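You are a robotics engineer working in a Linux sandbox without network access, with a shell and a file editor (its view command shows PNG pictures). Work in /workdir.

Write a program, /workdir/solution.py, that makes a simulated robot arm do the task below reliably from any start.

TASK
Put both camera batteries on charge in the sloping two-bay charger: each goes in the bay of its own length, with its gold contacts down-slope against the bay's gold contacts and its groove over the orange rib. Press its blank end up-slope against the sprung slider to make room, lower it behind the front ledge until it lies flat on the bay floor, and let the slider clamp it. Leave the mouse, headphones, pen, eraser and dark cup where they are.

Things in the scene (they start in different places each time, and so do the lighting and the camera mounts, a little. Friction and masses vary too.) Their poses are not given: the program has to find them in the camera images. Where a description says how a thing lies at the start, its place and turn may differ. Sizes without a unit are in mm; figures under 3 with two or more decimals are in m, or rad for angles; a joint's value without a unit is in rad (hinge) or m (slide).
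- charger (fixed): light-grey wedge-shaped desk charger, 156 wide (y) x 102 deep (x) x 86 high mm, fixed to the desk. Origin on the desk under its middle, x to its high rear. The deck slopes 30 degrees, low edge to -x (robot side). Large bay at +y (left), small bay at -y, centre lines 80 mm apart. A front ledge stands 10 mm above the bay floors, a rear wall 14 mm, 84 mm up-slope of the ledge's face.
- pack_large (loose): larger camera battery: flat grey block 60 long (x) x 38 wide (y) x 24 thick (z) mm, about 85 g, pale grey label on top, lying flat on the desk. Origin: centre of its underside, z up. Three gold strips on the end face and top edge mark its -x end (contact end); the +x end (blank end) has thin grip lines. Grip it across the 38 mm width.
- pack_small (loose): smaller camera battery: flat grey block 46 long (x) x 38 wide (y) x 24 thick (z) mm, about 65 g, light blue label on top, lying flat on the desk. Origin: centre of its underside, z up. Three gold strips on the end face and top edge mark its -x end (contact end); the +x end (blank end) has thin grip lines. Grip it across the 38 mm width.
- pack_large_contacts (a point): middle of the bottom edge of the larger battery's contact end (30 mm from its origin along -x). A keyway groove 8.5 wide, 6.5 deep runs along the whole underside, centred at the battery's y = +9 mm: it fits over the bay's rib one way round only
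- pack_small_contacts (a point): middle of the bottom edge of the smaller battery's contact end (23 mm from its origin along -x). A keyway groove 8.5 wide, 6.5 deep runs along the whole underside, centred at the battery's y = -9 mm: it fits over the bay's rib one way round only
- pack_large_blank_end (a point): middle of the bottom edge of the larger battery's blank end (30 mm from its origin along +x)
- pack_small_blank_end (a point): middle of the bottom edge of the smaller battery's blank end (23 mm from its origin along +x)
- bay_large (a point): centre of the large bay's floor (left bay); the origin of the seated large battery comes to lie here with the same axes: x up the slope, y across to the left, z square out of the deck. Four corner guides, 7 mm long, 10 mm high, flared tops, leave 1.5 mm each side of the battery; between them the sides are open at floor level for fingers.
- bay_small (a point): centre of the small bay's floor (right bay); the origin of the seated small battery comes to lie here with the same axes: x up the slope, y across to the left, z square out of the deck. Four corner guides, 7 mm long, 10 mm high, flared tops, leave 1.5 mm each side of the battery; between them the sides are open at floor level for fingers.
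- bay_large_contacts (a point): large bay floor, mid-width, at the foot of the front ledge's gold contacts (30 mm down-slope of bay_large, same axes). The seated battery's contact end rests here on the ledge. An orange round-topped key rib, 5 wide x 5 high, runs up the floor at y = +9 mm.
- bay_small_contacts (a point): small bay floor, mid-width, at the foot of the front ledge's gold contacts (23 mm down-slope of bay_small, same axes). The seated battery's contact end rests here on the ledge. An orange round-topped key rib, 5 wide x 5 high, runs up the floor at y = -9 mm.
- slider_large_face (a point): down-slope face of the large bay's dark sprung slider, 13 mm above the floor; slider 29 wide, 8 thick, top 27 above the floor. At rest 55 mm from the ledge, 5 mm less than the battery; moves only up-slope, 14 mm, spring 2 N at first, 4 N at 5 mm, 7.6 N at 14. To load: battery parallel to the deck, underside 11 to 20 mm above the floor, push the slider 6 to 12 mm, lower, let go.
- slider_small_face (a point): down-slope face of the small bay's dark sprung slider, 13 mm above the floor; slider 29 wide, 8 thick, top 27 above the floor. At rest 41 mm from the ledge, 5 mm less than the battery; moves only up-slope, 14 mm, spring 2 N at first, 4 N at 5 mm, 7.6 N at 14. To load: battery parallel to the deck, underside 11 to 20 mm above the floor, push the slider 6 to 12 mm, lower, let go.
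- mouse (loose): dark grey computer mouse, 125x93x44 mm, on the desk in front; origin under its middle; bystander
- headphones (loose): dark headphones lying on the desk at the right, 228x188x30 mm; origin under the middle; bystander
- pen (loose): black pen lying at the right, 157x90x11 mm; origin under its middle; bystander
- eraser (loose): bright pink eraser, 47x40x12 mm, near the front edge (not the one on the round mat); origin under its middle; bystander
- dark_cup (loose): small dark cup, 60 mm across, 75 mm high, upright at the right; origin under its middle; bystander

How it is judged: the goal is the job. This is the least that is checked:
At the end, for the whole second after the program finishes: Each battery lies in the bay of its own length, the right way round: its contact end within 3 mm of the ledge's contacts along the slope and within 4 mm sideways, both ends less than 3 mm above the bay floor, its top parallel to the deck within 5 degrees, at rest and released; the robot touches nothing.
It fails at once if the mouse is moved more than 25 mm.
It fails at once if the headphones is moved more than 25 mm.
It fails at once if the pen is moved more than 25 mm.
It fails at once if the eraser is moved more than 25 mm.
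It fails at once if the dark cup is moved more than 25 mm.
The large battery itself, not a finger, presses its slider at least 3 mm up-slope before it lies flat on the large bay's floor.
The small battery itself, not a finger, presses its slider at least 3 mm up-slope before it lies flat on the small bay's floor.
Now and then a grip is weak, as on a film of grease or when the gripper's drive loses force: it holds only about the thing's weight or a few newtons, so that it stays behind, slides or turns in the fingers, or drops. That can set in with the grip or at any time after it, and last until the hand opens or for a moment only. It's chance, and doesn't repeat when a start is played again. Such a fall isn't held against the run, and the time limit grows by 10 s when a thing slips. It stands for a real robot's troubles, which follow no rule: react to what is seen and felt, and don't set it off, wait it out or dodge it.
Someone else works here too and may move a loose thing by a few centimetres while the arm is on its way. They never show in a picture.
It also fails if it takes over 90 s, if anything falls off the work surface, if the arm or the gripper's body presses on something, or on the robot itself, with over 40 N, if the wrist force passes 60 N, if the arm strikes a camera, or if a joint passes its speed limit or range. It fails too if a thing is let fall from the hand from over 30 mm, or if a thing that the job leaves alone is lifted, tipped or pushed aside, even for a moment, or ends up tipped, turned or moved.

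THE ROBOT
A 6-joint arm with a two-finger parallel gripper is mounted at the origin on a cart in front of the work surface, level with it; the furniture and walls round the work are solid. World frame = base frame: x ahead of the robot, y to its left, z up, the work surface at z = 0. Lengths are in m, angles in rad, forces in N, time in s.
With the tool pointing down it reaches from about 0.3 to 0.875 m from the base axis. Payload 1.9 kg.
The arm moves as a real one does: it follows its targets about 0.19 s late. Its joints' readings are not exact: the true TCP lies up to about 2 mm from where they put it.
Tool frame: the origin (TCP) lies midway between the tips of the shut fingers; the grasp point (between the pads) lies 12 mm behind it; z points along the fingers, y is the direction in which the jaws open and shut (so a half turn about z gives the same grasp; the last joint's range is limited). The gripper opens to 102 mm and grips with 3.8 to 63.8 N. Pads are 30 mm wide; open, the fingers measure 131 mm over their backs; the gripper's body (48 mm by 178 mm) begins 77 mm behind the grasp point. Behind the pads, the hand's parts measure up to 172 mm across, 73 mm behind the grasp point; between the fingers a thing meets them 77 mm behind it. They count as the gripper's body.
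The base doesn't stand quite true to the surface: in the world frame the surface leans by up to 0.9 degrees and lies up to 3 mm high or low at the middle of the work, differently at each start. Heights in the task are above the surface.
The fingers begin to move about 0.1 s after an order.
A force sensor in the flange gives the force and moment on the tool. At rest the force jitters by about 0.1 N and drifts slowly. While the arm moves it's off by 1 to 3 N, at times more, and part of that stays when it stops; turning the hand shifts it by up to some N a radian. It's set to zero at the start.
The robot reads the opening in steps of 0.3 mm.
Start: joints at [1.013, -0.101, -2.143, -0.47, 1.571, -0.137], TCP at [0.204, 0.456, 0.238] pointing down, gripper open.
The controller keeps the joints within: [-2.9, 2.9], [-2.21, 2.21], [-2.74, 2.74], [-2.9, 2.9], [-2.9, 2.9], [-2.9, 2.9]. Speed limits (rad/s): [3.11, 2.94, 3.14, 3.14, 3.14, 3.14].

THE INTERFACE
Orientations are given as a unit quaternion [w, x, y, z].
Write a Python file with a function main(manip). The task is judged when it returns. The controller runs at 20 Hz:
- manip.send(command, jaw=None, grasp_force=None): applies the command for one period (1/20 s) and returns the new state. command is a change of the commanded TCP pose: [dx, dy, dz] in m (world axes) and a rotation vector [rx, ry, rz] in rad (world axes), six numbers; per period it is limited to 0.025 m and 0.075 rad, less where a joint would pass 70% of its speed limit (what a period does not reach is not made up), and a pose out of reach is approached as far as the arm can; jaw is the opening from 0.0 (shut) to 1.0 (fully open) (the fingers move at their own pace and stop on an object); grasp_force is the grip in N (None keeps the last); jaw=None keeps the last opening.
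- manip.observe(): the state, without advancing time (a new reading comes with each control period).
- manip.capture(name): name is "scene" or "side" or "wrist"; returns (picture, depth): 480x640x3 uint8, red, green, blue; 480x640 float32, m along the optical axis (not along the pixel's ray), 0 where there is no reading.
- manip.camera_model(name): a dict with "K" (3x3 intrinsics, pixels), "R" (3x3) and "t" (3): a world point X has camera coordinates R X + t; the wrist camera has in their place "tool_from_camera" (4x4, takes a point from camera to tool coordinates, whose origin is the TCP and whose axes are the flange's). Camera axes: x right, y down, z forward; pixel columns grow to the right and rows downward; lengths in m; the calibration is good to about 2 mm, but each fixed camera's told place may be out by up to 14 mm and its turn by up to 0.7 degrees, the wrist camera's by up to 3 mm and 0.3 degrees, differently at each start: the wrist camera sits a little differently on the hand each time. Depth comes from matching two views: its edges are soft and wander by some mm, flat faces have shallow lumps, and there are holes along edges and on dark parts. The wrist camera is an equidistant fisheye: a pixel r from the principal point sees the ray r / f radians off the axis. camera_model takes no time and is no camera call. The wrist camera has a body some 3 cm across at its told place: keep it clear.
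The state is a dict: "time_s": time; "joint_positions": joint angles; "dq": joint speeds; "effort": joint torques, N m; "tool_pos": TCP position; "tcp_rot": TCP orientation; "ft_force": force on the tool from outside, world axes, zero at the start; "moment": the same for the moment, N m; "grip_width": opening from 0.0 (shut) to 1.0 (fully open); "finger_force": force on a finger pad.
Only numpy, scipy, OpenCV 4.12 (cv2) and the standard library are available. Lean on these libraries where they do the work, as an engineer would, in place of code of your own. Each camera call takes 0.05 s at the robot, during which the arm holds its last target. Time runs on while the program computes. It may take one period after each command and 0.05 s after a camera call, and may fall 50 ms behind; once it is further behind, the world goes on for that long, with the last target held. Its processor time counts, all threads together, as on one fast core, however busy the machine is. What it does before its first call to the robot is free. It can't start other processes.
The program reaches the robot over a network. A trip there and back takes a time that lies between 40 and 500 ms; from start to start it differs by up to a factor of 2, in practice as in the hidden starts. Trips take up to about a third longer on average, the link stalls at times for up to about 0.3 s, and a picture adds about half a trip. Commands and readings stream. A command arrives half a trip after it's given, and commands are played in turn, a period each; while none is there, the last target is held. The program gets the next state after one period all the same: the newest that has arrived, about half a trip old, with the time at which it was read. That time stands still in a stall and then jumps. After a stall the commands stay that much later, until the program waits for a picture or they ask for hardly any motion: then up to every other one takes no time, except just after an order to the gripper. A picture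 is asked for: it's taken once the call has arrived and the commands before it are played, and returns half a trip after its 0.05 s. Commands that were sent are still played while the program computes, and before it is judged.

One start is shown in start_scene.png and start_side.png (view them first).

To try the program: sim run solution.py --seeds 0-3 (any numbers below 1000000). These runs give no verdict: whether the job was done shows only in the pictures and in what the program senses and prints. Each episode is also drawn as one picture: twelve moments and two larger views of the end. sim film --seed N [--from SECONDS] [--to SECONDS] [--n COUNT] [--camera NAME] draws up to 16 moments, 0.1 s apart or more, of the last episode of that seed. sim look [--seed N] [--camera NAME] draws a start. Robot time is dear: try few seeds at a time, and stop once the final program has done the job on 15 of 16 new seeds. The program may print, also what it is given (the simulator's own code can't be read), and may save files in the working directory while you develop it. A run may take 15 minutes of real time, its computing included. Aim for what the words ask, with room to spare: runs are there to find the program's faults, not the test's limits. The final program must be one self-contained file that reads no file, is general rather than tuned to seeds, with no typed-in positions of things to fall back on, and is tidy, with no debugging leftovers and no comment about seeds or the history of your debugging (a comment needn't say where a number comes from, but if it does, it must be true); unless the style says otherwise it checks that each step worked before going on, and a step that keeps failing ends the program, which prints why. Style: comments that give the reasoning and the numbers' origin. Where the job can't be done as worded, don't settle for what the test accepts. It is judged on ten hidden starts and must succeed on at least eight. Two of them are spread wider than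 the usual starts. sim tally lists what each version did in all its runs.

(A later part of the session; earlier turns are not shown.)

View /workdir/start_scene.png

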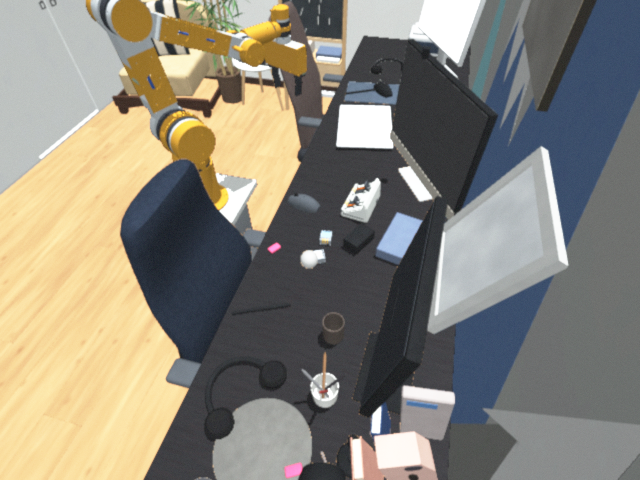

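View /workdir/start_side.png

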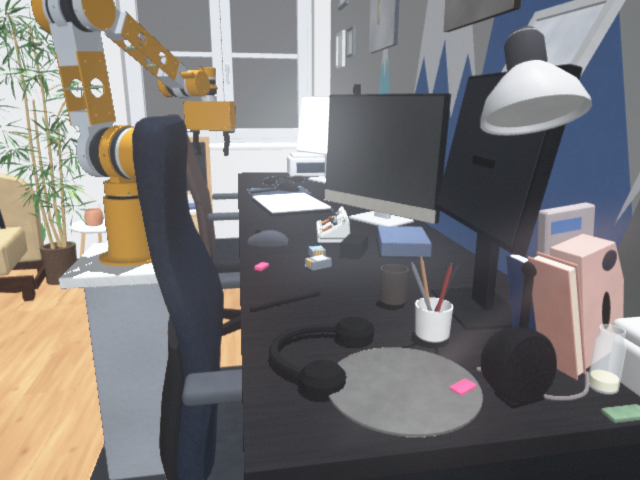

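```bash
cd /workdir; cat > solution.py <<'E'
"""Put two camera batteries into the sloping two-bay charger.

The bays leave 1.5 mm each side, less than the errors of the camera mount and the
joints.  So the wrist camera measures the held battery and the charger in the same
picture, where those errors cancel, and looks again after each step of the loading.
A battery that slips, is moved, or cannot be gripped the right way round is found
again, laid down on a free patch of desk if need be, and gripped afresh.

Poses are 4x4 matrices; lengths are in m, angles in rad.  A battery's frame is at the
centre of its block.  The deck frame is at the foot of the ledge's face, midway between
the bays: x up the slope, y to the left, z out of the deck.  "Given" marks numbers from
the task's description, "measured" those read off camera pictures or joint readings.
"""
import itertools
import math
from dataclasses import dataclass

import cv2
import numpy as np
from scipy import ndimage
from scipy.spatial import cKDTree
from scipy.spatial.transform import Rotation

MM = 1e-3
PERIOD = 0.05
X, Y, Z = np.eye(3)

# Batteries and charger, given.
LENGTH = {"large": 60 * MM, "small": 46 * MM}
WIDTH, THICKNESS = 38 * MM, 24 * MM
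BAY_Y = {"large": 40 * MM, "small": -40 * MM}
SLOPE = math.radians(30)
SLIDER_SHORT = 5 * MM        # at rest the slider leaves this much too little room
# Measured: an orange lamp on the rear wall marks each bay's centre line, and three gold
# strips, 5 mm wide and 8 mm apart, reach 6 mm on to a battery's top.
LAMP_X, LAMP_Z = 88 * MM, 14.5 * MM
STRIP_WIDTH, STRIP_PITCH, STRIP_REACH = 5 * MM, 8 * MM, 6 * MM

# Loading: the middle of the given windows (11 to 20 mm up, 6 to 12 mm of push).
PUSH_HEIGHT, PUSH = 15 * MM, 9 * MM
APPROACH_X = -SLIDER_SHORT - 4 * MM   # contact end's place with the blank end 4 mm off the slider
HOVER_HEIGHT = 42 * MM                # 15 mm over the slider's top

# Hand, given.
FULL_OPENING, PAD = 102 * MM, 30 * MM
# Ample against the slider's 6 N, yet a jammed battery slides in the pads before the
# wrist comes near its 60 N limit.
GRIP_FORCE = 22.0
BUMP = 14.0                  # N: well above the sensor's 3 N error plus the slider's push

# Arm, fitted to joint and TCP readings.
SHOULDER, SIDE_STEP, UPPER_ARM, FOREARM, WRIST_LINK, HAND = 0.28703, 0.0683, 0.35608, 0.35913, 0.21122, 0.24
JOINT_RANGE = np.array([2.9, 2.21, 2.74, 2.9, 2.9, 2.9]) - 0.06    # given, less a margin
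# Below the controller's caps (2.06 rad/s a joint, 1.5 rad/s and 0.5 m/s at the tool),
# as whatever it clips from a command is lost.
JOINT_SPEED, TURN_SPEED, TRAVEL_SPEED, NEAR_SPEED = 1.6, 1.35, 0.4, 0.15

# TCP x, y, z and heading for overviews.  They tile the desk in reach; the first two
# usually show everything, the rest look behind the fingers and further out.
OVERVIEWS = [(0.47, 0.18, 0.24, 0.0), (0.43, -0.14, 0.24, 0.0), (0.38, 0.02, 0.28, 0.6),
             (0.46, -0.30, 0.28, -0.9), (0.56, 0.10, 0.28, 0.0), (0.42, 0.30, 0.28, 0.9)]
MAX_GRIPS = 7                # per battery; turning one over takes three

RNG = np.random.default_rng(0)


class Setback(Exception):
    """A step did not work; look again and retry."""


class GiveUp(Exception):
    """The job cannot go on."""


# ------------------------------------------------------------------ geometry

def pose(position=(0, 0, 0), rotation=np.eye(3)):
    T = np.eye(4)
    T[:3, :3], T[:3, 3] = rotation, position
    return T


def turn(axis, angle):
    return cv2.Rodrigues(axis * float(angle))[0]


def unit(v):
    return v / np.linalg.norm(v)


def axes(z, y_hint):
    """The rotation with this z axis whose y axis is nearest to the hint."""
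    x = unit(np.cross(y_hint, z))
    return np.column_stack([x, np.cross(z, x), z])


inv = np.linalg.inv


def to_world(T, points):
    return points @ T[:3, :3].T + T[:3, 3]


def to_local(T, points):
    return (points - T[:3, 3]) @ T[:3, :3]


def rotation_between(A, B):
    """World rotation vector that takes pose A's axes to pose B's."""
    return Rotation.from_matrix(B[:3, :3] @ A[:3, :3].T).as_rotvec()


def gap(A, B):
    """Distance and angle between two poses."""
    return np.linalg.norm(A[:3, 3] - B[:3, 3]), np.linalg.norm(rotation_between(A, B))


def half_size(name):
    return np.array([LENGTH[name], WIDTH, THICKNESS]) / 2


def corners(half):
    return np.array(list(itertools.product((-1, 1), repeat=3))) * half


def box_distance(points, low, high):
    """Signed distance from points to an axis-aligned box."""
    d = np.maximum(np.asarray(low) - points, points - np.asarray(high))
    return np.linalg.norm(np.maximum(d, 0), axis=-1) + np.minimum(d.max(axis=-1), 0)


def fit_plane(points, tolerance):
    """The dominant plane (RANSAC, then least squares): a point, the upward normal, the inliers."""
    sample = points[RNG.integers(len(points), size=600)].astype(float)
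    a, b, c = sample[:360].reshape(3, -1, 3)
    normals = np.cross(b - a, c - a)
    size = np.linalg.norm(normals, axis=1)
    normals /= size[:, None] + 1e-15
    votes = (np.abs(sample @ normals.T - (a * normals).sum(1)) < tolerance).sum(0) * (size > 1e-9)
    centre, normal = a[votes.argmax()], normals[votes.argmax()]
    for _ in range(3):
        inliers = np.abs((points - centre) @ normal) < tolerance
        centre = points[inliers].mean(0, dtype=float)
        normal = np.linalg.eigh(np.cov(points[inliers].T))[1][:, 0]
    return centre, normal * math.copysign(1, normal[2]), inliers


def in_bay(name, x=0.0, height=0.0):
    """Deck-frame pose of a battery in line with its bay, contact end at x, underside at height."""
    return pose((x + LENGTH[name] / 2, BAY_Y[name], height + THICKNESS / 2))


def charger_boxes():
    """The charger's parts in the deck frame as (low, high) corners.

    Given, but for the thickness of ledge, wall and guides and the spring housings (measured).
    """
    boxes = [((-8, -78, -60), (92, 78, 0)), ((-8, -78, 0), (0, 78, 10)), ((84, -78, 0), (92, 78, 14))]
    for name in LENGTH:
        end, y = LENGTH[name] / MM, BAY_Y[name] / MM
        boxes += [((end - 5, y - 14.5, 0), (end + 8, y + 14.5, 27)), ((end + 3, y - 21, 0), (84, y + 21, 15)),
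                  ((0, y * 49 / 40 - 2.5, 0), (end, y * 49 / 40 + 2.5, 5))]
        boxes += [((x, y + side, 0), (x + 7, y + side + 5, 10)) for x in (0, end - 7) for side in (-25.5, 20.5)]
    return np.array(boxes) * MM


def top_points(low, high, step=2.5 * MM):
    xs, ys = (np.linspace(low[i], high[i], 2 + int((high[i] - low[i]) / step)) for i in (0, 1))
    return np.array(list(itertools.product(xs, ys, [high[2]])))


CHARGER_BOXES = charger_boxes()
CHARGER_POINTS = np.vstack([top_points(*box) for box in CHARGER_BOXES])


def hand_clearance(points, opening):
    """Least distance from tool-frame points to the hand and to what it sweeps coming in along z."""
    p = np.column_stack([points[:, 0], np.abs(points[:, 1]), points[:, 2]])
    inner, far = opening / 2, -1.0
    parts = [((-PAD / 2, inner, far), (PAD / 2, inner + 0.015, 0)),      # fingertip, given
             ((-PAD / 2, inner, far), (PAD / 2, inner + 0.019, -0.035)),  # its bowed shank, measured
             ((-0.024, -1, far), (0.024, 0.089, -0.080)),                # body, given
             ((0.065, -1, far), (0.105, 0.04, -0.150))]                  # camera, at its told place
    return min(box_distance(p, *part).min(initial=1.0) for part in parts)


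# ---------------------------------------------------------------- kinematics

def link_points(q):
    """Elbow, joint 4 and wrist centre in the turning frame of joint 1, and the wrist's pitch."""
    pitch = q[1] - q[2] + q[3] - math.pi / 2
    elbow = np.array([UPPER_ARM * math.sin(q[1]), 0, SHOULDER + UPPER_ARM * math.cos(q[1])])
    joint4 = elbow + FOREARM * np.array([math.sin(q[1] - q[2]), 0, math.cos(q[1] - q[2])])
    wrist = joint4 + [WRIST_LINK * math.cos(pitch), SIDE_STEP, -WRIST_LINK * math.sin(pitch)]
    return elbow, joint4, wrist, pitch


def forward(q):
    *_, wrist, pitch = link_points(q)
    base = turn(Z, q[0])
    R = base @ turn(Y, pitch) @ turn(X, q[4] - math.pi / 2) @ turn(Z, -q[5]) @ turn(X, math.pi)
    return pose(base @ wrist + HAND * R[:, 2], R)


def inverse(T):
    """Elbow-up joint angles for a tool pose, or None where the arm cannot safely go."""
    wrist = T[:3, 3] - HAND * T[:3, 2]
    radius = math.hypot(*wrist[:2])
    if radius < 0.2:
        return None
    q1 = math.atan2(wrist[1], wrist[0]) - math.asin(SIDE_STEP / radius)
    pitch, roll, spin = Rotation.from_matrix(turn(Z, -q1) @ T[:3, :3] @ turn(X, math.pi)).as_euler("YXZ")
    out = math.sqrt(radius ** 2 - SIDE_STEP ** 2) - WRIST_LINK * math.cos(pitch)
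    up = wrist[2] - SHOULDER + WRIST_LINK * math.sin(pitch)
    cosine = (out ** 2 + up ** 2 - UPPER_ARM ** 2 - FOREARM ** 2) / (2 * UPPER_ARM * FOREARM)
    # Joint 4's housing (radius 44 mm) must stay 20 mm off the column (70 mm); both measured.
    if abs(cosine) > 0.99 or out < 0.134:
        return None
    bend = math.acos(cosine)
    q2 = math.atan2(out, up) - math.atan2(FOREARM * math.sin(bend), UPPER_ARM + FOREARM * cosine)
    q = np.array([q1, q2, -bend, pitch + math.pi / 2 - q2 - bend, roll + math.pi / 2, -spin])
    return q if (np.abs(q) < JOINT_RANGE).all() else None


def arm_spheres(q):
    """Centres and radii of spheres that cover the arm from the elbow on (sizes measured)."""
    elbow, joint4, wrist, _ = link_points(q)
    ring = np.linspace(0, 2 * math.pi, 10, endpoint=False)
    # Joint 4's housing sticks out 68 mm to the right, and is what comes nearest to furniture.
    cap = joint4 + np.column_stack([0.034 * np.cos(ring), np.full(10, -0.058), 0.034 * np.sin(ring)])
    links = np.vstack([np.linspace(elbow, joint4, 8), np.linspace(joint4 + SIDE_STEP * Y, wrist, 5)])
    hand = np.array([(0, -0.06, -0.125), (0, 0.06, -0.125), (0, 0, -0.18), (0.07, 0.02, -0.17)])
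    centres = np.vstack([np.vstack([cap, links]) @ turn(Z, q[0]).T, to_world(forward(q), hand)])
    return centres, np.r_[np.full(len(cap), 0.010), np.full(len(links) + len(hand), 0.045)]


def straight(q, goal):
    """Joint angles along the straight tool path from q to a pose, or None if it leaves the range."""
    start = forward(q)
    rotation = rotation_between(start, goal)
    steps = 1 + int(max(gap(start, goal) / np.array([0.015, 0.1])))
    path = [inverse(pose(start[:3, 3] * (1 - u) + goal[:3, 3] * u, turn(rotation, u) @ start[:3, :3]))
            for u in np.arange(1, steps + 1) / steps]
    return None if any(step is None for step in path) else path


# --------------------------------------------------------------------- robot

class Robot:
    """Streams smooth joint paths as the pose changes the controller takes."""

    def __init__(self, manip):
        self.manip = manip
        self.state = manip.observe()
        self.q = np.array(self.state["joint_positions"])     # where the commands so far end
        self.held_width = None

    @property
    def tool(self):
        return forward(self.q)

    @property
    def opening(self):
        return self.state["grip_width"] * FULL_OPENING

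    def holding(self):
        return self.held_width is not None and abs(self.opening - self.held_width) < 3 * MM

    def wait(self, seconds):
        for _ in range(round(seconds / PERIOD)):
            self.state = self.manip.send(np.zeros(6))

    def set_opening(self, opening):
        self.held_width = None
        self.state = self.manip.send(np.zeros(6), jaw=min(opening / FULL_OPENING, 1.0), grasp_force=GRIP_FORCE)

    def wait_for(self, done, seconds):
        for _ in range(round(seconds / PERIOD)):
            if done():
                return True
            self.wait(PERIOD)
        return False

    def grip(self, width):
        self.set_opening(0)
        self.wait_for(lambda: self.opening < width + 1.5 * MM, 2.0)
        self.wait(0.2)      # for the force to build up
        self.held_width = width
        if not self.holding():
            raise Setback(f"the fingers closed to {self.opening / MM:.0f} mm, not {width / MM:.0f}")

    def release(self, opening):
        self.set_opening(opening)
        if not self.wait_for(lambda: self.opening > opening - 3 * MM, 2.5):
            raise GiveUp("the fingers do not open")

    def follow(self, legs, watch_force=False, watch_grip=False):
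        """Play legs of (joint path, tool speed), stopping at a bump or a lost grip if asked."""
        path, times = [self.q], [0.0]
        for leg, speed in legs:
            for q in leg:
                distance, angle = gap(forward(path[-1]), forward(q))
                times.append(times[-1] + max(distance / speed, angle / TURN_SPEED,
                                             np.abs(q - path[-1]).max() / JOINT_SPEED, 1e-6))
                path.append(q)
        # A moving average over 5 periods eases the start and the stop and rounds the corners.
        ticks = np.arange(-1, math.ceil(times[-1] / PERIOD) + 3) * PERIOD
        samples = np.column_stack([np.interp(ticks, times, joint) for joint in np.transpose(path)])
        force_before = np.array(self.state["ft_force"])
        for q in ndimage.uniform_filter1d(samples, 5, axis=0, mode="nearest"):
            here, there = self.tool, forward(q)
            self.state = self.manip.send(np.r_[there[:3, 3] - here[:3, 3], rotation_between(here, there)])
            self.q = q
            if watch_grip and not self.holding():
                raise Setback("the battery left the fingers")
            if watch_force and np.linalg.norm(self.state["ft_force"] - force_before) > BUMP:
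                raise Setback("the hand met something")

    def move(self, goals, speed, **watch):
        """Go in straight lines through the tool poses."""
        legs, q = [], self.q
        for goal in goals:
            path = straight(q, goal)
            if path is None:
                raise Setback("a straight move would leave the arm's range")
            legs.append((path, speed))
            q = path[-1]
        self.follow(legs, **watch)

    def picture(self, camera):
        """A picture taken at rest, so that the state that comes with it is that of the picture."""
        self.wait(0.35)     # the arm's 0.19 s lag, and its ringing
        for _ in range(4):
            rgb, depth = self.manip.capture(camera)
            self.state = self.manip.observe()
            if np.abs(self.state["dq"]).max() < 0.03:
                break
            self.wait(0.15)
        return rgb, depth

    def adopt_reading(self):
        """Take the joints' readings as the commanded place; only when at rest and free."""
        self.q = np.array(self.state["joint_positions"])


# ---------------------------------------------------------------- perception

def pixel_rays(K, fisheye):
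    """Each pixel's ray, scaled to unit depth along the optical axis."""
    v, u = np.mgrid[:480, :640]
    x, y = (u - K[0, 2]) / K[0, 0], (v - K[1, 2]) / K[1, 1]
    r = np.hypot(x, y) + 1e-9
    stretch = np.tan(r) / r if fisheye else 1.0
    return np.dstack([x * stretch, y * stretch, np.ones_like(x)]).astype(np.float32)


def foreground(depth, step):
    """Pixels with a reading, less the smear that stereo depth leaves behind each edge."""
    nearest = cv2.erode(np.where(depth > 0, depth, np.float32(9)), np.ones((3, 3), np.uint8))
    return (depth > 0) & (depth - nearest < step)


class WristCamera:
    def __init__(self, model):
        self.K = np.array(model["K"])
        self.mount = np.array(model["tool_from_camera"])
        self.rays = pixel_rays(self.K, fisheye=True)

    def calibrate(self, depth, opening):
        """Correct the depth's scale and the camera's place from the sight of the open fingers."""
        def fingers():
            p = to_world(self.mount, (self.rays * depth[..., None])[(depth > 0) & (depth < 0.23)])
            return p[np.abs(np.abs(p[:, 1]) - opening / 2) < 0.02]

        def inner_faces(p, z_low, z_high):
            y = p[(np.abs(p[:, 0]) < 0.008) & (p[:, 2] > z_low) & (p[:, 2] < z_high), 1]
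            return np.median(y[y > 0]), np.median(y[y < 0])

        left, right = inner_faces(fingers(), -0.024, -0.009)
        scale = opening / (left - right)
        if not abs(scale - 1) < 0.04:
            raise GiveUp("the wrist camera does not see the fingers where they should be")
        self.rays *= np.float32(scale)
        p = fingers()
        centre = sum(inner_faces(p, -0.024, -0.009)) / 2
        # Measured: 45 mm behind the tips the fingers' inner faces stand 5.5 mm back from the
        # pads and recede by 0.36 mm per mm, and their flanks are 13.6 mm from the middle.
        left, right = inner_faces(p, -0.047, -0.043)
        along = ((left - right - opening) / 2 - 5.5 * MM) / 0.36
        flank = np.median(p[(p[:, 0] > 0.009) & (p[:, 2] > -0.075) & (p[:, 2] < -0.04), 0])
        self.mount[:3, 3] -= np.clip([flank - 13.6 * MM, centre, along], -5 * MM, 5 * MM)


class View:
    """A wrist picture with each pixel's place in the world."""

    def __init__(self, camera, rgb, depth, state):
        self.K, self.rays, self.depth = camera.K, camera.rays, depth
        self.tool = forward(state["joint_positions"])
        self.eye = self.tool @ camera.mount
        p = to_world(camera.mount.astype(np.float32), self.rays * depth[..., None])
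        self.points = to_world(self.tool.astype(np.float32), p)
        off_pad = np.abs(p[..., 1]) - state["grip_width"] * FULL_OPENING / 2
        finger = (np.abs(p[..., 0]) < 0.02) & (off_pad > -1.5 * MM) & (off_pad < 0.025) & (p[..., 2] < 0.004)
        self.hand = (depth > 0) & (finger | ((p[..., 2] < -0.06) & (depth < 0.17)))
        self.solid = foreground(depth, 4 * MM) & ~self.hand
        # "Warm" is 1 on gold and orange and 0 on grey.  As a share of the brightness it
        # holds in shadow and where the greys are washed out to white.
        red, green, blue = cv2.split(rgb.astype(np.float32))
        self.grey = (red + green + blue) / 3
        self.warm = np.clip(((red + green) / 2 - blue) / (red + 25) / 0.45, 0, 1) * ~self.hand

    def project(self, points):
        p = to_local(self.eye, points)
        r = np.hypot(p[..., 0], p[..., 1]) + 1e-12
        return p[..., :2] * (np.arctan2(r, p[..., 2]) / r)[..., None] * np.diag(self.K)[:2] + self.K[:2, 2]

    def cast(self, rays, point, normal):
        """Where camera rays meet a plane: sharper than their own depth readings."""
        d = rays @ self.eye[:3, :3].T
        return self.eye[:3, 3] + d * (((point - self.eye[:3, 3]) @ normal) / (d @ normal))[..., None]

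    def pixel_area(self, point):
        return (np.linalg.norm(point - self.eye[:3, 3]) / self.K[0, 0]) ** 2

    def within(self, frame, low, high):
        """Mask of the pixels whose points lie in a box."""
        p = to_local(frame.astype(np.float32), self.points)
        return self.solid & (cv2.inRange(p, tuple(map(float, low)), tuple(map(float, high))) > 0)


def fit_desk(points):
    """The desk's frame: the world's, but leaning and raised as the surface is."""
    near = points[(np.abs(points[:, 2]) < 0.04) & (points[:, 0] > 0.3) & (np.hypot(*points[:, :2].T) < 0.8)]
    if len(near) < 1000:
        raise GiveUp("the desk is not in sight")
    centre, normal, _ = fit_plane(near[::5], 3 * MM)
    return pose(Z * (centre @ normal) / normal[2], axes(normal, Y))


def blobs(mask, least):
    """Masks of the connected regions of at least so many pixels, pinholes bridged."""
    closed = cv2.morphologyEx(mask.astype(np.uint8), cv2.MORPH_CLOSE, np.ones((2, 2), np.uint8))
    _, labels, stats, _ = cv2.connectedComponentsWithStats(closed, connectivity=4)
    return [mask & (labels == i) for i in np.flatnonzero(stats[:, cv2.CC_STAT_AREA] >= least) if i]


def fit_deck(view, floor, surroundings):
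    """The deck frame from pixels of its floor (tilt, height) and the two lamps (the rest)."""
    if floor.sum() < 500:
        return None
    point, normal, _ = fit_plane(view.points[floor], 1.3 * MM)
    if abs(math.acos(normal[2]) - SLOPE) > 0.07:
        return None
    rough = pose(point, axes(normal, np.cross(normal, Z) * math.copysign(1, np.cross(normal, Z)[1])))
    weight = view.warm * cv2.dilate(surroundings.astype(np.uint8), np.ones((3, 3), np.uint8))
    count, labels = cv2.connectedComponents((weight > 0.35).astype(np.uint8))
    spots = []
    for i in range(1, count):
        pixels = np.nonzero(labels == i)
        ray = np.average(view.rays[pixels], axis=0, weights=weight[pixels])
        if len(pixels[0]) * view.pixel_area(point) < 30 * MM ** 2:      # the lamps are 3 mm across
            spots.append(to_local(rough, view.cast(ray, point + LAMP_Z * normal, normal)))
    spacing = BAY_Y["large"] - BAY_Y["small"]
    # The ledge's gold strips pair up too, but lie down-slope of the floor's middle.
    pairs = [(a, b) for a, b in itertools.permutations(spots, 2)
             if abs(a[1] - b[1] - spacing) < 3 * MM and abs(a[0] - b[0]) < 7 * MM and a[0] > 0.02]
    if not pairs:
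        return None
    left, right = to_world(rough, np.array(max(pairs, key=lambda pair: pair[0][0])))
    return pose((left + right) / 2, axes(normal, left - right)) @ pose((-LAMP_X, 0, -LAMP_Z))


def refit_deck(view, deck):
    return fit_deck(view, view.within(deck, (0.003, -0.07, -0.005), (0.08, 0.07, 0.005)),
                    view.within(deck, (0.07, -0.06, 0.0), (0.105, 0.06, 0.025)))


def find_deck(view, desk):
    """Look for a 30 degree slope round any sizeable patch of orange."""
    raised = view.within(desk, (0.25, -0.7, 0.015), (0.9, 0.7, 0.1))
    for patch in blobs(raised & (view.warm > 0.8), 25):
        near = view.within(pose(view.points[patch].mean(0)), (-0.1, -0.125, -0.1), (0.1, 0.125, 0.1)) & raised
        deck = fit_deck(view, near, near)
        if deck is not None and (deck := refit_deck(view, deck)) is not None:
            return deck
    return None


def strip_template(step):
    """The inner 4 mm of the three strips and the bare top beyond them; rows run along x."""
    x, y = np.meshgrid(np.arange(-4 * MM, 4.1 * MM, step), np.arange(-14 * MM, 14.1 * MM, step), indexing="ij")
    off_strip = np.min([np.abs(y - k * STRIP_PITCH) for k in (-1, 0, 1)], axis=0)
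    inside = np.clip(0.5 - x / step, 0, 1) * np.clip(0.5 + (STRIP_WIDTH / 2 - off_strip) / step, 0, 1)
    return cv2.GaussianBlur(inside.astype(np.float32), (0, 0), 0.5 * MM / step)


def track_battery(view, name, guess):
    """Refine a pose good to about 10 mm from the top's plane and its strips; the heading is kept."""
    half = half_size(name)
    top = view.within(guess, (-half[0] - 0.004, -0.016, half[2] - 0.007), (half[0] - 0.004, 0.016, half[2] + 0.01))
    if top.sum() * view.pixel_area(guess[:3, 3]) < 400 * MM ** 2:
        return None
    point, normal, _ = fit_plane(view.points[top], 1.5 * MM)
    if normal @ guess[:3, 2] < math.cos(0.35):
        return None
    strips = to_world(guess, np.array([STRIP_REACH - half[0], 0, half[2]]))
    face = pose(strips - normal * ((strips - point) @ normal), axes(normal, guess[:3, 1]))
    step, search_x, search_y = 0.25 * MM, 13 * MM, 6 * MM
    x, y = np.meshgrid(np.arange(-search_x - 4 * MM, search_x + 4.1 * MM, step),
                       np.arange(-search_y - 14 * MM, search_y + 14.1 * MM, step), indexing="ij")
    pixels = view.project(to_world(face, np.dstack([x, y, 0 * x]))).astype(np.float32)
    flat = cv2.remap(view.warm, pixels, None, cv2.INTER_LINEAR)
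    template = strip_template(step)
    _, _, _, (j, i) = cv2.minMaxLoc(cv2.matchTemplate(flat, template - template.mean(), cv2.TM_CCORR))
    found = flat[i:i + template.shape[0], j:j + template.shape[1]]
    if found.max() < 0.35 or np.corrcoef(found.ravel(), template.ravel())[0, 1] < 0.6:
        return None
    return face @ pose((i * step - search_x + half[0] - STRIP_REACH, j * step - search_y, -half[2]))


def gold_score(view, name, T):
    """How well gold is seen where this pose would show it, in m2 of picture at the battery."""
    half = half_size(name)
    eye = to_local(T, view.eye[:3, 3])
    # Cast the warm pixels' rays on to the block, grown a little for the pose's error.
    d = view.rays[view.warm > 0.55] @ (T[:3, :3].T @ view.eye[:3, :3]).T
    grown = (half + 1.5 * MM) * np.sign(d)
    entry, leave = (-grown - eye) / d, (grown - eye) / d
    hits = entry.max(1) < leave.min(1)
    p, face = (eye + d * entry.max(1, keepdims=True))[hits], entry.argmax(1)[hits]
    central = np.abs(p[:, 1]) < 15 * MM
    on_top = central & (face == 2) & (p[:, 2] > 0) & (p[:, 0] < -half[0] + 10 * MM)
    on_end = central & (face == 0) & (p[:, 0] < 0)
    sight = unit(eye + half[0] * X - half[2] * Z)
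    pixel = view.pixel_area(T[:3, 3])
    score = -pixel * (~on_top & ~on_end).sum()
    for seen, facing in ((on_top, sight[2]), (on_end, -sight[0])):
        expected = 3 * STRIP_WIDTH * STRIP_REACH * max(facing, 0)
        score += 2 * min(seen.sum() * pixel, expected) - expected
    return score


def fit_block(view, mask, point, normal, desk, supported):
    """The battery, if any, of which these coplanar pixels are one face: (name, pose)."""
    normal = normal * np.sign(normal @ (view.eye[:3, 3] - point))
    plane = pose(point, axes(normal, np.cross(normal, view.eye[:3, 0])))
    outline = to_local(plane, view.cast(view.rays[mask], point, normal))[:, :2]
    centre, size, degrees = cv2.minAreaRect(outline.astype(np.float32))
    if mask.sum() * view.pixel_area(point) < 0.5 * size[0] * size[1] * abs(unit(view.eye[:3, 3] - point) @ normal):
        return None
    face = plane @ pose((*centre, 0), turn(Z, math.radians(degrees)))
    options = []
    for name, R in itertools.product(LENGTH, Rotation.create_group("O").as_matrix().round()):
        extent = np.abs(R) @ half_size(name)
        # The outline may be short where the slider or a finger hides an edge, but not long.
        excess = np.array(size) - 2 * extent[:2]
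        if excess.max() > 4 * MM or excess.min() < -10 * MM:
            continue
        T = face @ pose((0, 0, -extent[2]), R)
        lowest = to_local(desk, to_world(T, corners(half_size(name))))[:, 2].min()
        if lowest > -5 * MM and (lowest < 5 * MM or supported(T)):
            options.append((gold_score(view, name, T) / MM ** 2 - 3 * np.abs(excess).sum() / MM, name, T))
    if not options:
        return None
    _, name, T = max(options, key=lambda option: option[0])
    if T[:3, 2] @ normal > 0.9:
        T = track_battery(view, name, T)
    return None if T is None else (name, T)


def find_batteries(view, desk, deck):
    """All batteries in full sight, whichever way up, on the desk or the charger: {name: pose}."""
    mask = view.within(desk, (0.25, -0.7, 0.008), (0.8, 0.6, 0.14))
    desk_grey = np.median(view.grey[view.within(desk, (0.25, -0.7, -0.004), (0.8, 0.6, 0.004))])
    mask &= view.grey > 0.8 * desk_grey       # even in shadow a battery is lighter than this
    if deck is not None:
        near = mask & view.within(deck, (-0.03, -0.09, -0.09), (0.11, 0.09, 0.035))
        p = to_local(deck, view.points[near])
        mask[near] = ~np.any([((p > low - 2.5 * MM) & (p < high + 2.5 * MM)).all(1)
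                              for low, high in CHARGER_BOXES], axis=0)
    cut_off = cv2.dilate(view.hand.astype(np.uint8), np.ones((9, 9), np.uint8)) > 0
    cut_off[[0, -1]] = cut_off[:, [0, -1]] = True

    def on_charger(T):
        return deck is not None and box_distance(to_local(deck, T[:3, 3]), *CHARGER_BOXES[0]) < 0.06

    found = {}
    for blob in blobs(mask, 200):
        for _ in range(2):      # the largest plane of a blob may be a neighbour's
            points = view.points[blob]
            if len(points) < 200 or len(points) * view.pixel_area(points[0]) > 9000 * MM ** 2:
                break
            point, normal, inliers = fit_plane(points, 2 * MM)
            face = np.zeros(blob.shape, np.uint8)
            face[blob] = inliers
            blob &= face == 0
            face = cv2.medianBlur(face, 3) > 0
            if face.sum() > 150 and (face & cut_off).sum() < 10:
                if block := fit_block(view, face, point, normal, desk, on_charger):
                    found.setdefault(*block)
                    break
    return found


class Surroundings:
    """What the hand must miss (a height map of the desk) and what the arm must (the furniture)."""

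    CELL, CORNER, SHAPE = 3 * MM, np.array([0.2, -0.65]), (220, 420)     # all the desk in reach

    def __init__(self, desk):
        self.desk = desk
        self.heights = np.full(self.SHAPE, np.nan, np.float32)
        self.places = self.CORNER + (np.dstack(np.indices(self.SHAPE)) + 0.5) * self.CELL
        self.furniture = None

    def height_map(self, points):
        cells = np.floor((points[:, :2] - self.CORNER) / self.CELL).astype(int)
        keep = ((cells >= 0) & (cells < self.SHAPE)).all(1) & (points[:, 2] > -0.02)
        heights = np.full(self.SHAPE, -np.inf, np.float32)
        np.maximum.at(heights, tuple(cells[keep].T), points[keep, 2].astype(np.float32))
        return np.where(np.isfinite(heights), heights, np.nan)

    def update(self, view):
        new = self.height_map(to_local(self.desk, view.points[view.solid]))
        self.heights = np.where(np.isnan(new), self.heights, new)

    def footprint(self, T, half, margin):
        """Cells under a block."""
        outline = to_local(self.desk, to_world(T, corners(half + margin)))[:, :2]
        cells = np.rint((outline - self.CORNER) / self.CELL - 0.5).astype(np.int32)[:, ::-1]
        return cv2.fillConvexPoly(np.zeros(self.SHAPE, np.uint8), cv2.convexHull(cells.copy()), 1) > 0

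    def obstacles(self, ignore=False):
        """World points on everything that stands on the desk, with its sides filled in."""
        cells = (self.heights > 5 * MM) & ~np.asarray(ignore)
        tops = np.column_stack([self.places[cells], self.heights[cells]])
        sides = [tops[tops[:, 2] > drop + 5 * MM][::2] - drop * Z for drop in (0.015, 0.03, 0.05)]
        return to_world(self.desk, np.vstack([tops] + sides))

    def free_spots(self):
        """Desk-frame places 25 mm apart, each with its distance to the nearest thing or edge."""
        known = cv2.morphologyEx((~np.isnan(self.heights)).astype(np.uint8), cv2.MORPH_CLOSE, np.ones((5, 5), np.uint8))
        room = ndimage.distance_transform_edt(known & ~(self.heights > 5 * MM)) * self.CELL
        return self.places[::8, ::8].reshape(-1, 2), room[::8, ::8].ravel()

    def add_furniture(self, depth, model, q):
        """Take the tall things from the scene camera, with the arm at q left out.

        That camera's told pose can be 30 mm out here, so its cloud is first levelled on
        the desk and slid until the things on the desk match the wrist camera's map.
        """
        p = (pixel_rays(np.array(model["K"]), fisheye=False) * depth[..., None])[foreground(depth, 0.015)]
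        p = to_local(pose(model["t"], model["R"]), p)
        p = p[(np.hypot(p[:, 0], p[:, 1]) < 1.1) & (p[:, 2] > -0.04) & (p[:, 2] < 0.8)]
        p = to_local(fit_desk(p), p)
        maps = [cv2.GaussianBlur(cv2.dilate(np.nan_to_num(h * (h > 0.01) * (h < 0.1)), np.ones((3, 3))), (0, 0), 2)
                for h in (self.height_map(p), self.heights)]
        reach = 11      # cells
        match = cv2.matchTemplate(maps[1], maps[0][reach:-reach, reach:-reach], cv2.TM_CCORR)
        p[:, :2] += (np.array(cv2.minMaxLoc(match)[3][::-1]) - reach) * self.CELL
        p = to_world(self.desk, p[(p[:, 2] > 0.11) & (np.hypot(p[:, 0], p[:, 1]) > 0.19)])
        p = p[cKDTree(arm_spheres(q)[0]).query(p, distance_upper_bound=0.16)[0] > 0.15]
        # Keep one point per 10 mm cube, and none from cubes with only a stray reading.
        cubes = np.rint(p / 0.01).astype(int) + 128
        _, first, count = np.unique(np.ravel_multi_index(cubes.T, (256,) * 3), return_index=True, return_counts=True)
        self.furniture = cKDTree(p[first[count >= 3]])

    def arm_clearance(self, q):
        if self.furniture is None:
            return 1.0
        centres, radii = arm_spheres(q)
        return (self.furniture.query(centres, distance_upper_bound=0.15)[0] - radii).min()


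# -------------------------------------------------------------------- grasps

FACES = [Z, X, -X, Y, -Y, -Z]
ARM_MARGIN = 18 * MM      # the least room left between the arm and the furniture


def turns_needed(face):
    """Quarter turns that bring a battery lying with this face up on to its underside."""
    return round(1 - face[2])


@dataclass
class Grasp:
    tool: np.ndarray      # the tool's pose in the battery's frame
    width: float
    back_off: float       # how far back along the fingers their tips are 10 mm clear of the battery
    cost: float
    fits_bay: bool        # the right way round for loading, fingers clear of the guides
    best_face: np.ndarray  # the best face that can be uppermost when it is put down again


def pad_corners(tool):
    return to_world(tool, np.array([(-1, 0, 0), (1, 0, 0), (1, 0, -2), (-1, 0, -2)]) * PAD / 2)


def grasp_options(name, up):
    """Grasps of a battery with this face up, leaning about the jaws' axis, cheapest first."""
    half, options = half_size(name), []
    bay_points = to_local(in_bay(name), CHARGER_POINTS)
    bay_points = bay_points[np.abs(bay_points[:, 1]) < 0.045]
    pad_grid = np.array([(x, 0, z) for x in np.linspace(-14, 14, 15) for z in np.linspace(-29, -1, 15)]) * MM
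    for jaw, lean, shift, depth in itertools.product(
            [face for face in FACES if face @ up == 0], np.radians([0, 10, -10, 20, -20, 30, -30, 45, -45]),
            np.array([0, -4, 4, -8, 8]) * MM, np.array([11, 18, 26]) * MM):
        along = np.cross(jaw, -up)
        # depth is that of the pads' lowest corner.  At 11 mm it is 3 mm above the guides.
        tips = along * shift + up * (half @ np.abs(up) - depth + PAD / 2 * abs(math.sin(lean)))
        tool = pose(tips, turn(jaw, -lean) @ axes(-up, jaw))
        pad = to_world(tool, pad_grid)
        touching = pad[(np.abs(pad) < half).all(1)]
        faces = [face for face in FACES if face @ tool[:3, 2] < -0.7
                 and (pad_corners(tool) @ face).min() > -half @ np.abs(face) + 4 * MM]
        if len(touching) < 50 or not any(face @ up > 0.5 for face in faces):      # 4 mm2 a point
            continue
        width = 2 * half @ np.abs(jaw)
        # Joint 6 cannot point the tool's x axis back at the robot, so it must point up-slope.
        fits_bay = up[2] > 0.5 and along[0] > 0.5 and abs(lean) < 0.6 and all(
            hand_clearance(to_local(tool, bay_points - x * X), width) > 2.5 * MM for x in (0, PUSH - SLIDER_SHORT))
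        lever = abs(touching.mean(0) @ along)
        options.append(Grasp(tool, width, 0.01 - to_local(tool, corners(half))[:, 2].min(),
                             4 * abs(lean) + 0.15 * lever / MM + 40 / len(touching) + 3 * abs(jaw[0]),
                             fits_bay, min(faces, key=turns_needed)))
    return sorted(options, key=lambda grasp: grasp.cost)


def backed_off(tool, distance):
    return tool @ pose((0, 0, -distance))


def raised(tool, height):
    """The pose, lifted to at least this height."""
    return pose(Z * max(height - tool[2, 3], 0)) @ tool


def seat_error(name, deck, T):
    """Of a battery in its bay: gap at the contacts, offset sideways, the higher end's height, tilt."""
    half, local = half_size(name), inv(deck) @ T
    contact, blank = to_world(local, np.array([(-half[0], 0, -half[2]), (half[0], 0, -half[2])]))
    return contact[0], contact[1] - BAY_Y[name], max(contact[2], blank[2]), math.acos(min(local[2, 2], 1))


def lies_flat(name, deck, T, max_gap):
    """Flat on its bay's floor, by limits tighter than the job's (4 mm, 3 mm, 5 degrees)."""
    along, across, height, tilt = seat_error(name, deck, T)
    return -2 * MM < along < max_gap and abs(across) < 3 * MM and height < 2 * MM and tilt < math.radians(3.5)


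# ----------------------------------------------------------------------- job

class Job:
    def __init__(self, manip):
        self.grasps = {(name, i): grasp_options(name, face) for name in LENGTH for i, face in enumerate(FACES)}
        self.manip = manip
        self.robot = Robot(manip)
        self.camera = WristCamera(manip.camera_model("wrist"))
        self.world = self.deck = None
        self.batteries = {}       # where each loose battery was last seen
        self.loaded = set()

    def say(self, text):
        print(f"{self.robot.state['time_s']:5.1f} s  {text}")

    # Looking

    def look(self):
        return View(self.camera, *self.robot.picture("wrist"), self.robot.state)

    def take_stock(self, view):
        """With the hand empty: update the map and the batteries' places; returns those seen."""
        self.world.update(view)
        if self.deck is None:
            self.deck = find_deck(view, self.world.desk)
        seen = find_batteries(view, self.world.desk, self.deck)
        self.batteries.update(seen)
        return seen

    def overview(self, x, y, z, heading):
        self.travel(pose((x, y, z), turn(Z, heading) @ turn(X, math.pi)))

    def survey(self):
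        robot, start = self.robot, self.robot.q
        scene_depth = self.manip.capture("scene")[1]
        for i, place in enumerate(OVERVIEWS):
            self.overview(*place)
            rgb, depth = robot.picture("wrist")
            if i == 0:
                self.camera.calibrate(depth, robot.opening)
            view = View(self.camera, rgb, depth, robot.state)
            if i == 0:
                self.world = Surroundings(fit_desk(view.points[view.solid]))
            self.take_stock(view)
            if i == 1:
                self.world.add_furniture(scene_depth, self.manip.camera_model("scene"), start)
            if i >= 1 and self.deck is not None and len(self.batteries) == len(LENGTH):
                return
        raise GiveUp("the charger is not in sight" if self.deck is None else "a battery is not in sight")

    def search(self, name):
        """Find a battery again: first from above the place where it was lost, then all over."""
        self.batteries.pop(name, None)
        self.robot.set_opening(FULL_OPENING)      # the fingers then hide least
        x, y = self.robot.tool[:2, 3]
        nearby = [(max(x, 0.42), y, 0.18, heading) for heading in (0.0, 1.2)]
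        for place in nearby + sorted(OVERVIEWS, key=lambda p: math.hypot(p[0] - x, p[1] - y)):
            try:
                self.overview(*place)
            except Setback:
                continue
            if name in self.take_stock(self.look()):
                return
        raise GiveUp(f"the {name} battery is nowhere to be seen")

    # Moving about

    def travel(self, goal, load=None):
        """Go up, across and down to a pose, as low as leaves 15 mm round the hand and its load.

        load is the held battery's (name, pose in the tool frame).
        """
        robot = self.robot
        start = robot.tool
        points = self.world.obstacles()[::2] if self.world else np.empty((0, 3))
        for height in (0.07, 0.09, 0.11, 0.135, 0.17, 0.22, 0.3):
            up, over = straight(robot.q, raised(start, height)), inverse(raised(goal, height))
            down = None if over is None else straight(over, goal)
            if up is None or down is None:
                continue
            # Across in joint space, so that joint 6 takes the way round that its range allows.
            steps = 2 + int(max(np.abs(over - up[-1]) / [0.05, 0.05, 0.05, 0.1, 0.1, 0.25]))
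            across = list(np.linspace(up[-1], over, steps)[1:])
            if self.world and not (all(self.world.arm_clearance(q) > 0.7 * ARM_MARGIN for q in across + down)
                                   and all(self.hand_room(forward(q), points, load) > 0.015 for q in across[:-1])):
                continue
            return robot.follow([(up, NEAR_SPEED), (across, TRAVEL_SPEED), (down, NEAR_SPEED)],
                                watch_grip=load is not None)
        raise Setback("no clear way there")

    def hand_room(self, tool, points, load):
        p = to_local(tool, points[np.abs(points[:, :2] - tool[:2, 3]).max(1) < 0.17])
        room = hand_clearance(p, self.robot.opening)
        if load is not None:
            half = half_size(load[0])
            room = min(room, box_distance(to_local(load[1], p), -half, half).min(initial=1.0))
        return room

    def arm_room(self, *tools):
        """The arm's least distance to the furniture over these poses; negative if out of range."""
        joints = [inverse(tool) for tool in tools]
        if any(q is None for q in joints) or np.ptp([q[5] for q in joints]) > 1:
            return -1.0
        return min(self.world.arm_clearance(q) for q in joints)

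    # Picking up

    def can_load(self, name, in_hand):
        places = [in_bay(name, APPROACH_X, HOVER_HEIGHT + 0.008), in_bay(name, APPROACH_X, PUSH_HEIGHT), in_bay(name)]
        return self.arm_room(*(self.deck @ place @ inv(in_hand) for place in places)) > ARM_MARGIN

    def plan_grasp(self, name):
        """The best grasp with room for hand and arm: (cost, grasp, opening, can load from it)."""
        T, half, desk = self.batteries[name], half_size(name), self.world.desk
        face = int(np.argmax(np.array(FACES) @ T[2, :3]))
        # The charger's model is sharper than the map, whose points get 3 mm of leeway.
        charger = self.world.footprint(self.deck @ pose((0.042, 0, 0.005)), np.array([0.05, 0.078, 0.005]), 0)
        mapped = self.world.obstacles(ignore=self.world.footprint(T, half, 3 * MM) | charger)
        exact = [to_world(self.deck, CHARGER_POINTS)]
        exact += [to_world(self.batteries[other], top_points(-half_size(other), half_size(other)))
                  for other in self.loaded - {name}]
        mapped, exact = (p[np.linalg.norm(p - T[:3, 3], axis=1) < 0.2] for p in (mapped, np.vstack(exact)))

        def detours(grasp):
            """Each further putting down and picking up costs as much as a very poor grasp."""
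            if FACES[face][2] > 0.5:
                return 0 if grasp.fits_bay else 10
            return 10 + 10 * turns_needed(grasp.best_face)

        best = (math.inf, None, None, False)
        for grasp in sorted(self.grasps[name, face], key=lambda g: g.cost + detours(g)):
            cost = grasp.cost + detours(grasp)
            if cost >= best[0]:
                break
            tool = T @ grasp.tool
            above = backed_off(tool, grasp.back_off)
            if tool[2, 2] > -0.6 or to_local(desk, pad_corners(tool))[:, 2].min() < 3.5 * MM:
                continue
            arm_room = self.arm_room(tool, above, raised(above, 0.135))
            if arm_room < ARM_MARGIN:
                continue
            direct = grasp.fits_bay and self.can_load(name, inv(grasp.tool))
            cost += 10 * (grasp.fits_bay and not direct) + 150 * max(0.03 - arm_room, 0)
            for slack, extra in ((16 * MM, 0), (8 * MM, 1)):
                if cost + extra < best[0]:
                    opening = grasp.width + slack
                    room = min(hand_clearance(to_local(tool, mapped), opening) - 3 * MM,
                               hand_clearance(to_local(tool, exact), opening) + 1 * MM)
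                    total = cost + extra + 500 * max(5 * MM - room, 0)
                    if room > 1 * MM and total < best[0]:
                        best = (total, grasp, opening, direct)
        return best

    def pick_up(self, name):
        """Grip a battery and lift it clear; returns its pose in the hand and whether to load from that."""
        robot = self.robot
        close, plan = False, None
        for _ in range(7):
            if plan is None:
                plan = self.plan_grasp(name)
                if plan[1] is None:
                    raise Setback("no room to grip it")
                robot.set_opening(plan[2])
            _, grasp, opening, direct = plan
            expected = self.batteries[name]
            above = backed_off(expected @ grasp.tool, grasp.back_off)
            # Someone may move it, so look from above all the clutter and again from 10 mm off.
            if close:
                robot.move([above], NEAR_SPEED, watch_force=True)
            else:
                self.travel(raised(above, 0.11))
            view = self.look()
            if name not in self.take_stock(view):
                tracked = track_battery(view, name, expected)
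                if tracked is None:
                    raise Setback("it is not where it was")
                self.batteries[name] = tracked
            distance, angle = gap(expected, self.batteries[name])
            if distance > 6 * MM or angle > 0.12:
                self.say(f"{name}: it lies {distance / MM:.0f} mm and {math.degrees(angle):.0f} degrees from where it was seen")
                close, plan = False, None
            elif not close:
                close = True
            else:
                break
        else:
            raise Setback("it does not keep still")
        T = self.batteries[name]
        tool = T @ grasp.tool
        robot.move([backed_off(tool, grasp.back_off - 0.004), tool], 0.06, watch_force=True)
        robot.wait(0.15)
        robot.grip(grasp.width)
        self.world.heights[self.world.footprint(T, half_size(name), 4 * MM) & (self.world.heights < 0.04)] = 0
        # On the charger it may lie behind the ledge, and must come out square to the deck.
        lift = T[:3, 2] if T[2, 2] > 0.8 else Z
        robot.move([pose(0.02 * lift) @ tool], NEAR_SPEED, watch_grip=True)
        return inv(grasp.tool), direct, grasp.best_face

    # Putting down

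    def plan_put_down(self, name, in_hand, face):
        """A tool pose that lays the battery, this face up, where it is easy to grip for loading."""
        half, desk, here = half_size(name), self.world.desk, self.robot.tool
        spots, room = self.world.free_spots()
        # 70 mm round the battery's middle lets the open fingers in from any side.
        costs = np.linalg.norm(spots - here[:2, 3], axis=1) + 8 * np.maximum(0.07 - room, 0)
        lying = axes(face, Y if face[1] == 0 else X).T
        points = self.world.obstacles()[::2]
        for i in [i for i in np.argsort(costs) if room[i] > 0.045][:40]:
            options = []
            for heading in np.arange(0, 2 * math.pi, math.pi / 8):
                T = desk @ pose((*spots[i], half @ np.abs(face)), turn(Z, heading) @ lying)
                tool, upright = T @ inv(in_hand), T @ pose(rotation=turn(X, math.pi))
                following = inverse(upright) if face[2] > 0.5 else np.zeros(6)
                q = inverse(tool)
                if q is not None and following is not None and abs(following[5]) < 2.2:
                    options.append((abs(q[5] - self.robot.q[5]) + abs(following[5] - q[5]) + abs(following[5]),
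                                    tool, upright if face[2] > 0.5 else tool))
            for _, tool, following in sorted(options, key=lambda option: option[0]):
                if (min(self.arm_room(tool, raised(tool, 0.135)), self.arm_room(following)) > 2 * ARM_MARGIN
                        and hand_clearance(to_local(tool, points), FULL_OPENING * 0.7) > 0.008):
                    return tool
        raise GiveUp("there is no free place to put the battery down")

    def put_down(self, name, in_hand, face):
        """Lay the held battery on the desk and let go."""
        robot = self.robot
        tool = self.plan_put_down(name, in_hand, face)
        T = tool @ in_hand
        # Pivoting in the pads lowers a corner by 25 mm at most.
        self.travel(pose(0.03 * Z) @ tool, load=(name, in_hand))
        seen = track_battery(self.look(), name, robot.tool @ in_hand) if face[2] > 0.5 else None
        try:
            if seen is None:
                robot.move([tool], 0.02, watch_force=True)
            else:
                robot.move([pose(1 * MM * Z) @ T @ inv(seen) @ robot.tool], 0.06, watch_force=True)
        except Setback:
            pass        # it has met the desk early
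        robot.release(robot.held_width + 0.016)
        robot.move([backed_off(robot.tool, 0.035)], NEAR_SPEED)
        self.batteries[name] = T

    # Loading

    def see_in_hand(self, name, in_hand):
        """Measure deck and held battery in one picture; returns the battery's pose in the hand."""
        view = self.look()
        if not self.robot.holding():
            raise Setback("the battery left the fingers")
        deck, T = refit_deck(view, self.deck), track_battery(view, name, view.tool @ in_hand)
        if deck is None:
            raise Setback("the charger cannot be made out")
        self.deck = deck
        if T is None:
            raise Setback("the battery has turned or slid in the fingers")
        # The pads keep its y axis along the tool's better than the depth can show.
        seen = inv(view.tool) @ T
        return pose(seen[:3, 3], axes(unit(seen[:3, 2] * [1, 0, 1]), Y))

    def load(self, name, planned):
        """Load the held battery, let go, and check that it is seated."""
        robot = self.robot

        def tool_at(x, height):
            return self.deck @ in_bay(name, x, height) @ inv(in_hand)

        def check(limit, angle_limit):
            seen = self.see_in_hand(name, in_hand)
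            distance, angle = gap(seen, in_hand)
            if distance > limit or angle > angle_limit:
                raise Setback(f"the battery slipped {distance / MM:.1f} mm and {math.degrees(angle):.0f} degrees")
            return seen

        in_hand = planned
        self.travel(tool_at(APPROACH_X, HOVER_HEIGHT), load=(name, in_hand))
        in_hand = check(5 * MM, 0.1)
        robot.adopt_reading()
        pushed = PUSH - SLIDER_SHORT
        try:
            robot.move([tool_at(APPROACH_X, PUSH_HEIGHT)], 0.08, watch_force=True, watch_grip=True)
            robot.move([tool_at(pushed, PUSH_HEIGHT)], 0.03, watch_force=True, watch_grip=True)
            in_hand = check(2 * MM, 0.06)
            robot.move([tool_at(pushed, PUSH_HEIGHT - 2 * MM), tool_at(pushed, 1 * MM)], 0.02, watch_force=True)
            # Ease it down-slope and on to the floor, so that the slider has nothing to snap.
            robot.move([tool_at(1 * MM, -0.3 * MM)], 0.01, watch_force=True)
            in_hand = self.see_in_hand(name, in_hand)
            T = forward(robot.state["joint_positions"]) @ in_hand
            if not lies_flat(name, self.deck, T, 5 * MM):
                raise Setback("the battery has not gone down flat")
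        except Setback:
            # Out the way it came in: up past the ledge, then off the slider.
            robot.move([tool_at(pushed, PUSH_HEIGHT), tool_at(APPROACH_X, PUSH_HEIGHT + 0.005),
                        tool_at(APPROACH_X, HOVER_HEIGHT)], 0.06)
            raise
        robot.release(WIDTH + 0.012)
        robot.move([tool_at(0, HOVER_HEIGHT)], NEAR_SPEED)
        if not self.seated(name, self.look()):
            raise Setback("the battery is not seated")

    def seated(self, name, view):
        deck = refit_deck(view, self.deck)
        T = None if deck is None else track_battery(view, name, deck @ in_bay(name))
        if T is None or not lies_flat(name, deck, T, 2 * MM):
            return False
        along, across, height, tilt = seat_error(name, deck, T)
        self.say(f"{name}: seated (along {along / MM:.1f} mm, across {across / MM:.1f} mm, "
                 f"height {height / MM:.1f} mm, tilt {math.degrees(tilt):.1f} degrees)")
        self.batteries[name] = T
        self.loaded.add(name)
        self.world.update(view)
        return True

    # The whole job

    def attempt(self, name):
        """One grip of a battery, ending with the hand empty."""
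        robot, in_hand = self.robot, None
        try:
            in_hand, direct, face = self.pick_up(name)
            if direct:
                return self.load(name, in_hand)
            self.say(f"{name}: cannot be loaded as it lies, laying it down to grip it anew")
            return self.put_down(name, in_hand, face)
        except Setback as setback:
            self.say(f"{name}: {setback}")
        if in_hand is not None and robot.holding():
            try:
                return self.put_down(name, in_hand, face)
            except Setback as setback:
                self.say(f"{name}: {setback}")
                if robot.holding():
                    raise GiveUp("the battery cannot be put down") from setback
        self.search(name)

    def run(self):
        self.survey()
        grips = dict.fromkeys(LENGTH, 0)
        while waiting := [name for name in LENGTH if name not in self.loaded]:
            # The easier one first: taking it away may make room for the other.
            name = min(waiting, key=lambda n: self.plan_grasp(n)[0]) if len(waiting) > 1 else waiting[0]
            grips[name] += 1
            if grips[name] > MAX_GRIPS:
                raise GiveUp(f"the {name} battery is still not loaded after {MAX_GRIPS} tries")
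            self.attempt(name)
            if len(self.loaded) == len(LENGTH):
                view = self.look()
                self.loaded = {name for name in LENGTH if self.seated(name, view)}
                for name in LENGTH.keys() - self.loaded:
                    self.search(name)
        self.say("both batteries are on charge")


def main(manip):
    job = Job(manip)
    try:
        job.run()
    except (GiveUp, Setback) as reason:
        job.say(f"stopped: {reason}")
E
cat > t1.py <<'E'
import pickle,glob,time,numpy as np
from solution import *
np.set_printoptions(precision=4,suppress=True)
t=time.time();g={(n,i):grasp_options(n,f) for n in LENGTH for i,f in enumerate(FACES)};print(time.time()-t,{k:(len(v),sum(x.fits_bay for x in v),sum(turns_needed(x.best_face)<turns_needed(FACES[k[1]]) for x in v)) for k,v in g.items()})
for n in LENGTH:
  for x in [x for x in g[n,0] if x.fits_bay][:30]: print(n,x.tool[:3,3],np.degrees(np.arcsin(x.tool[0,2])).round(),round(x.cost,2),round(x.back_off,3))
for fn in sorted(glob.glob('d/p1*')):
  f,sh,log=pickle.load(open(fn,'rb'))
  cam=WristCamera(sh[0][1]);m0=cam.mount.copy();cam.calibrate(sh[0][0][1],sh[0][2]['grip_width']*.102);print('cal',cam.rays[0,0,2],(cam.mount-m0)[:3,3])
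  deck=None
  for i,(cap,cm,s) in enumerate(sh):
    assert np.allclose(inverse(forward(s['joint_positions'])),s['joint_positions'])
    t=time.time();v=View(cam,*cap,s);t1=time.time()
    if i==0: W=Surroundings(fit_desk(v.points[v.solid]));print(W.desk)
    d=find_deck(v,W.desk);deck=d if d is not None else deck;t2=time.time();b=find_batteries(v,W.desk,deck);t3=time.time();W.update(v);t4=time.time()
    print(i,np.diff([t,t1,t2,t3,t4]),None if d is None else (d[:3,3],d[:3,1]),{k:(T[:3,3],np.degrees(np.arctan2(T[1,0],T[0,0])).round(1),T[2,2].round(3)) for k,T in b.items()})
  t=time.time();W.add_furniture(f['scene'][0][1],f['scene'][1],log[0][2]['joint_positions']);print(time.time()-t,W.furniture.n)
  p=W.furniture.data;p=p[(p[:,0]<.3)&(p[:,1]<0)]
  for z in (.15,.25,.35,.4): q=p[abs(p[:,2]-z)<.02];print(z,q.min(0),q.max(0))
E
python3 t1.py
```

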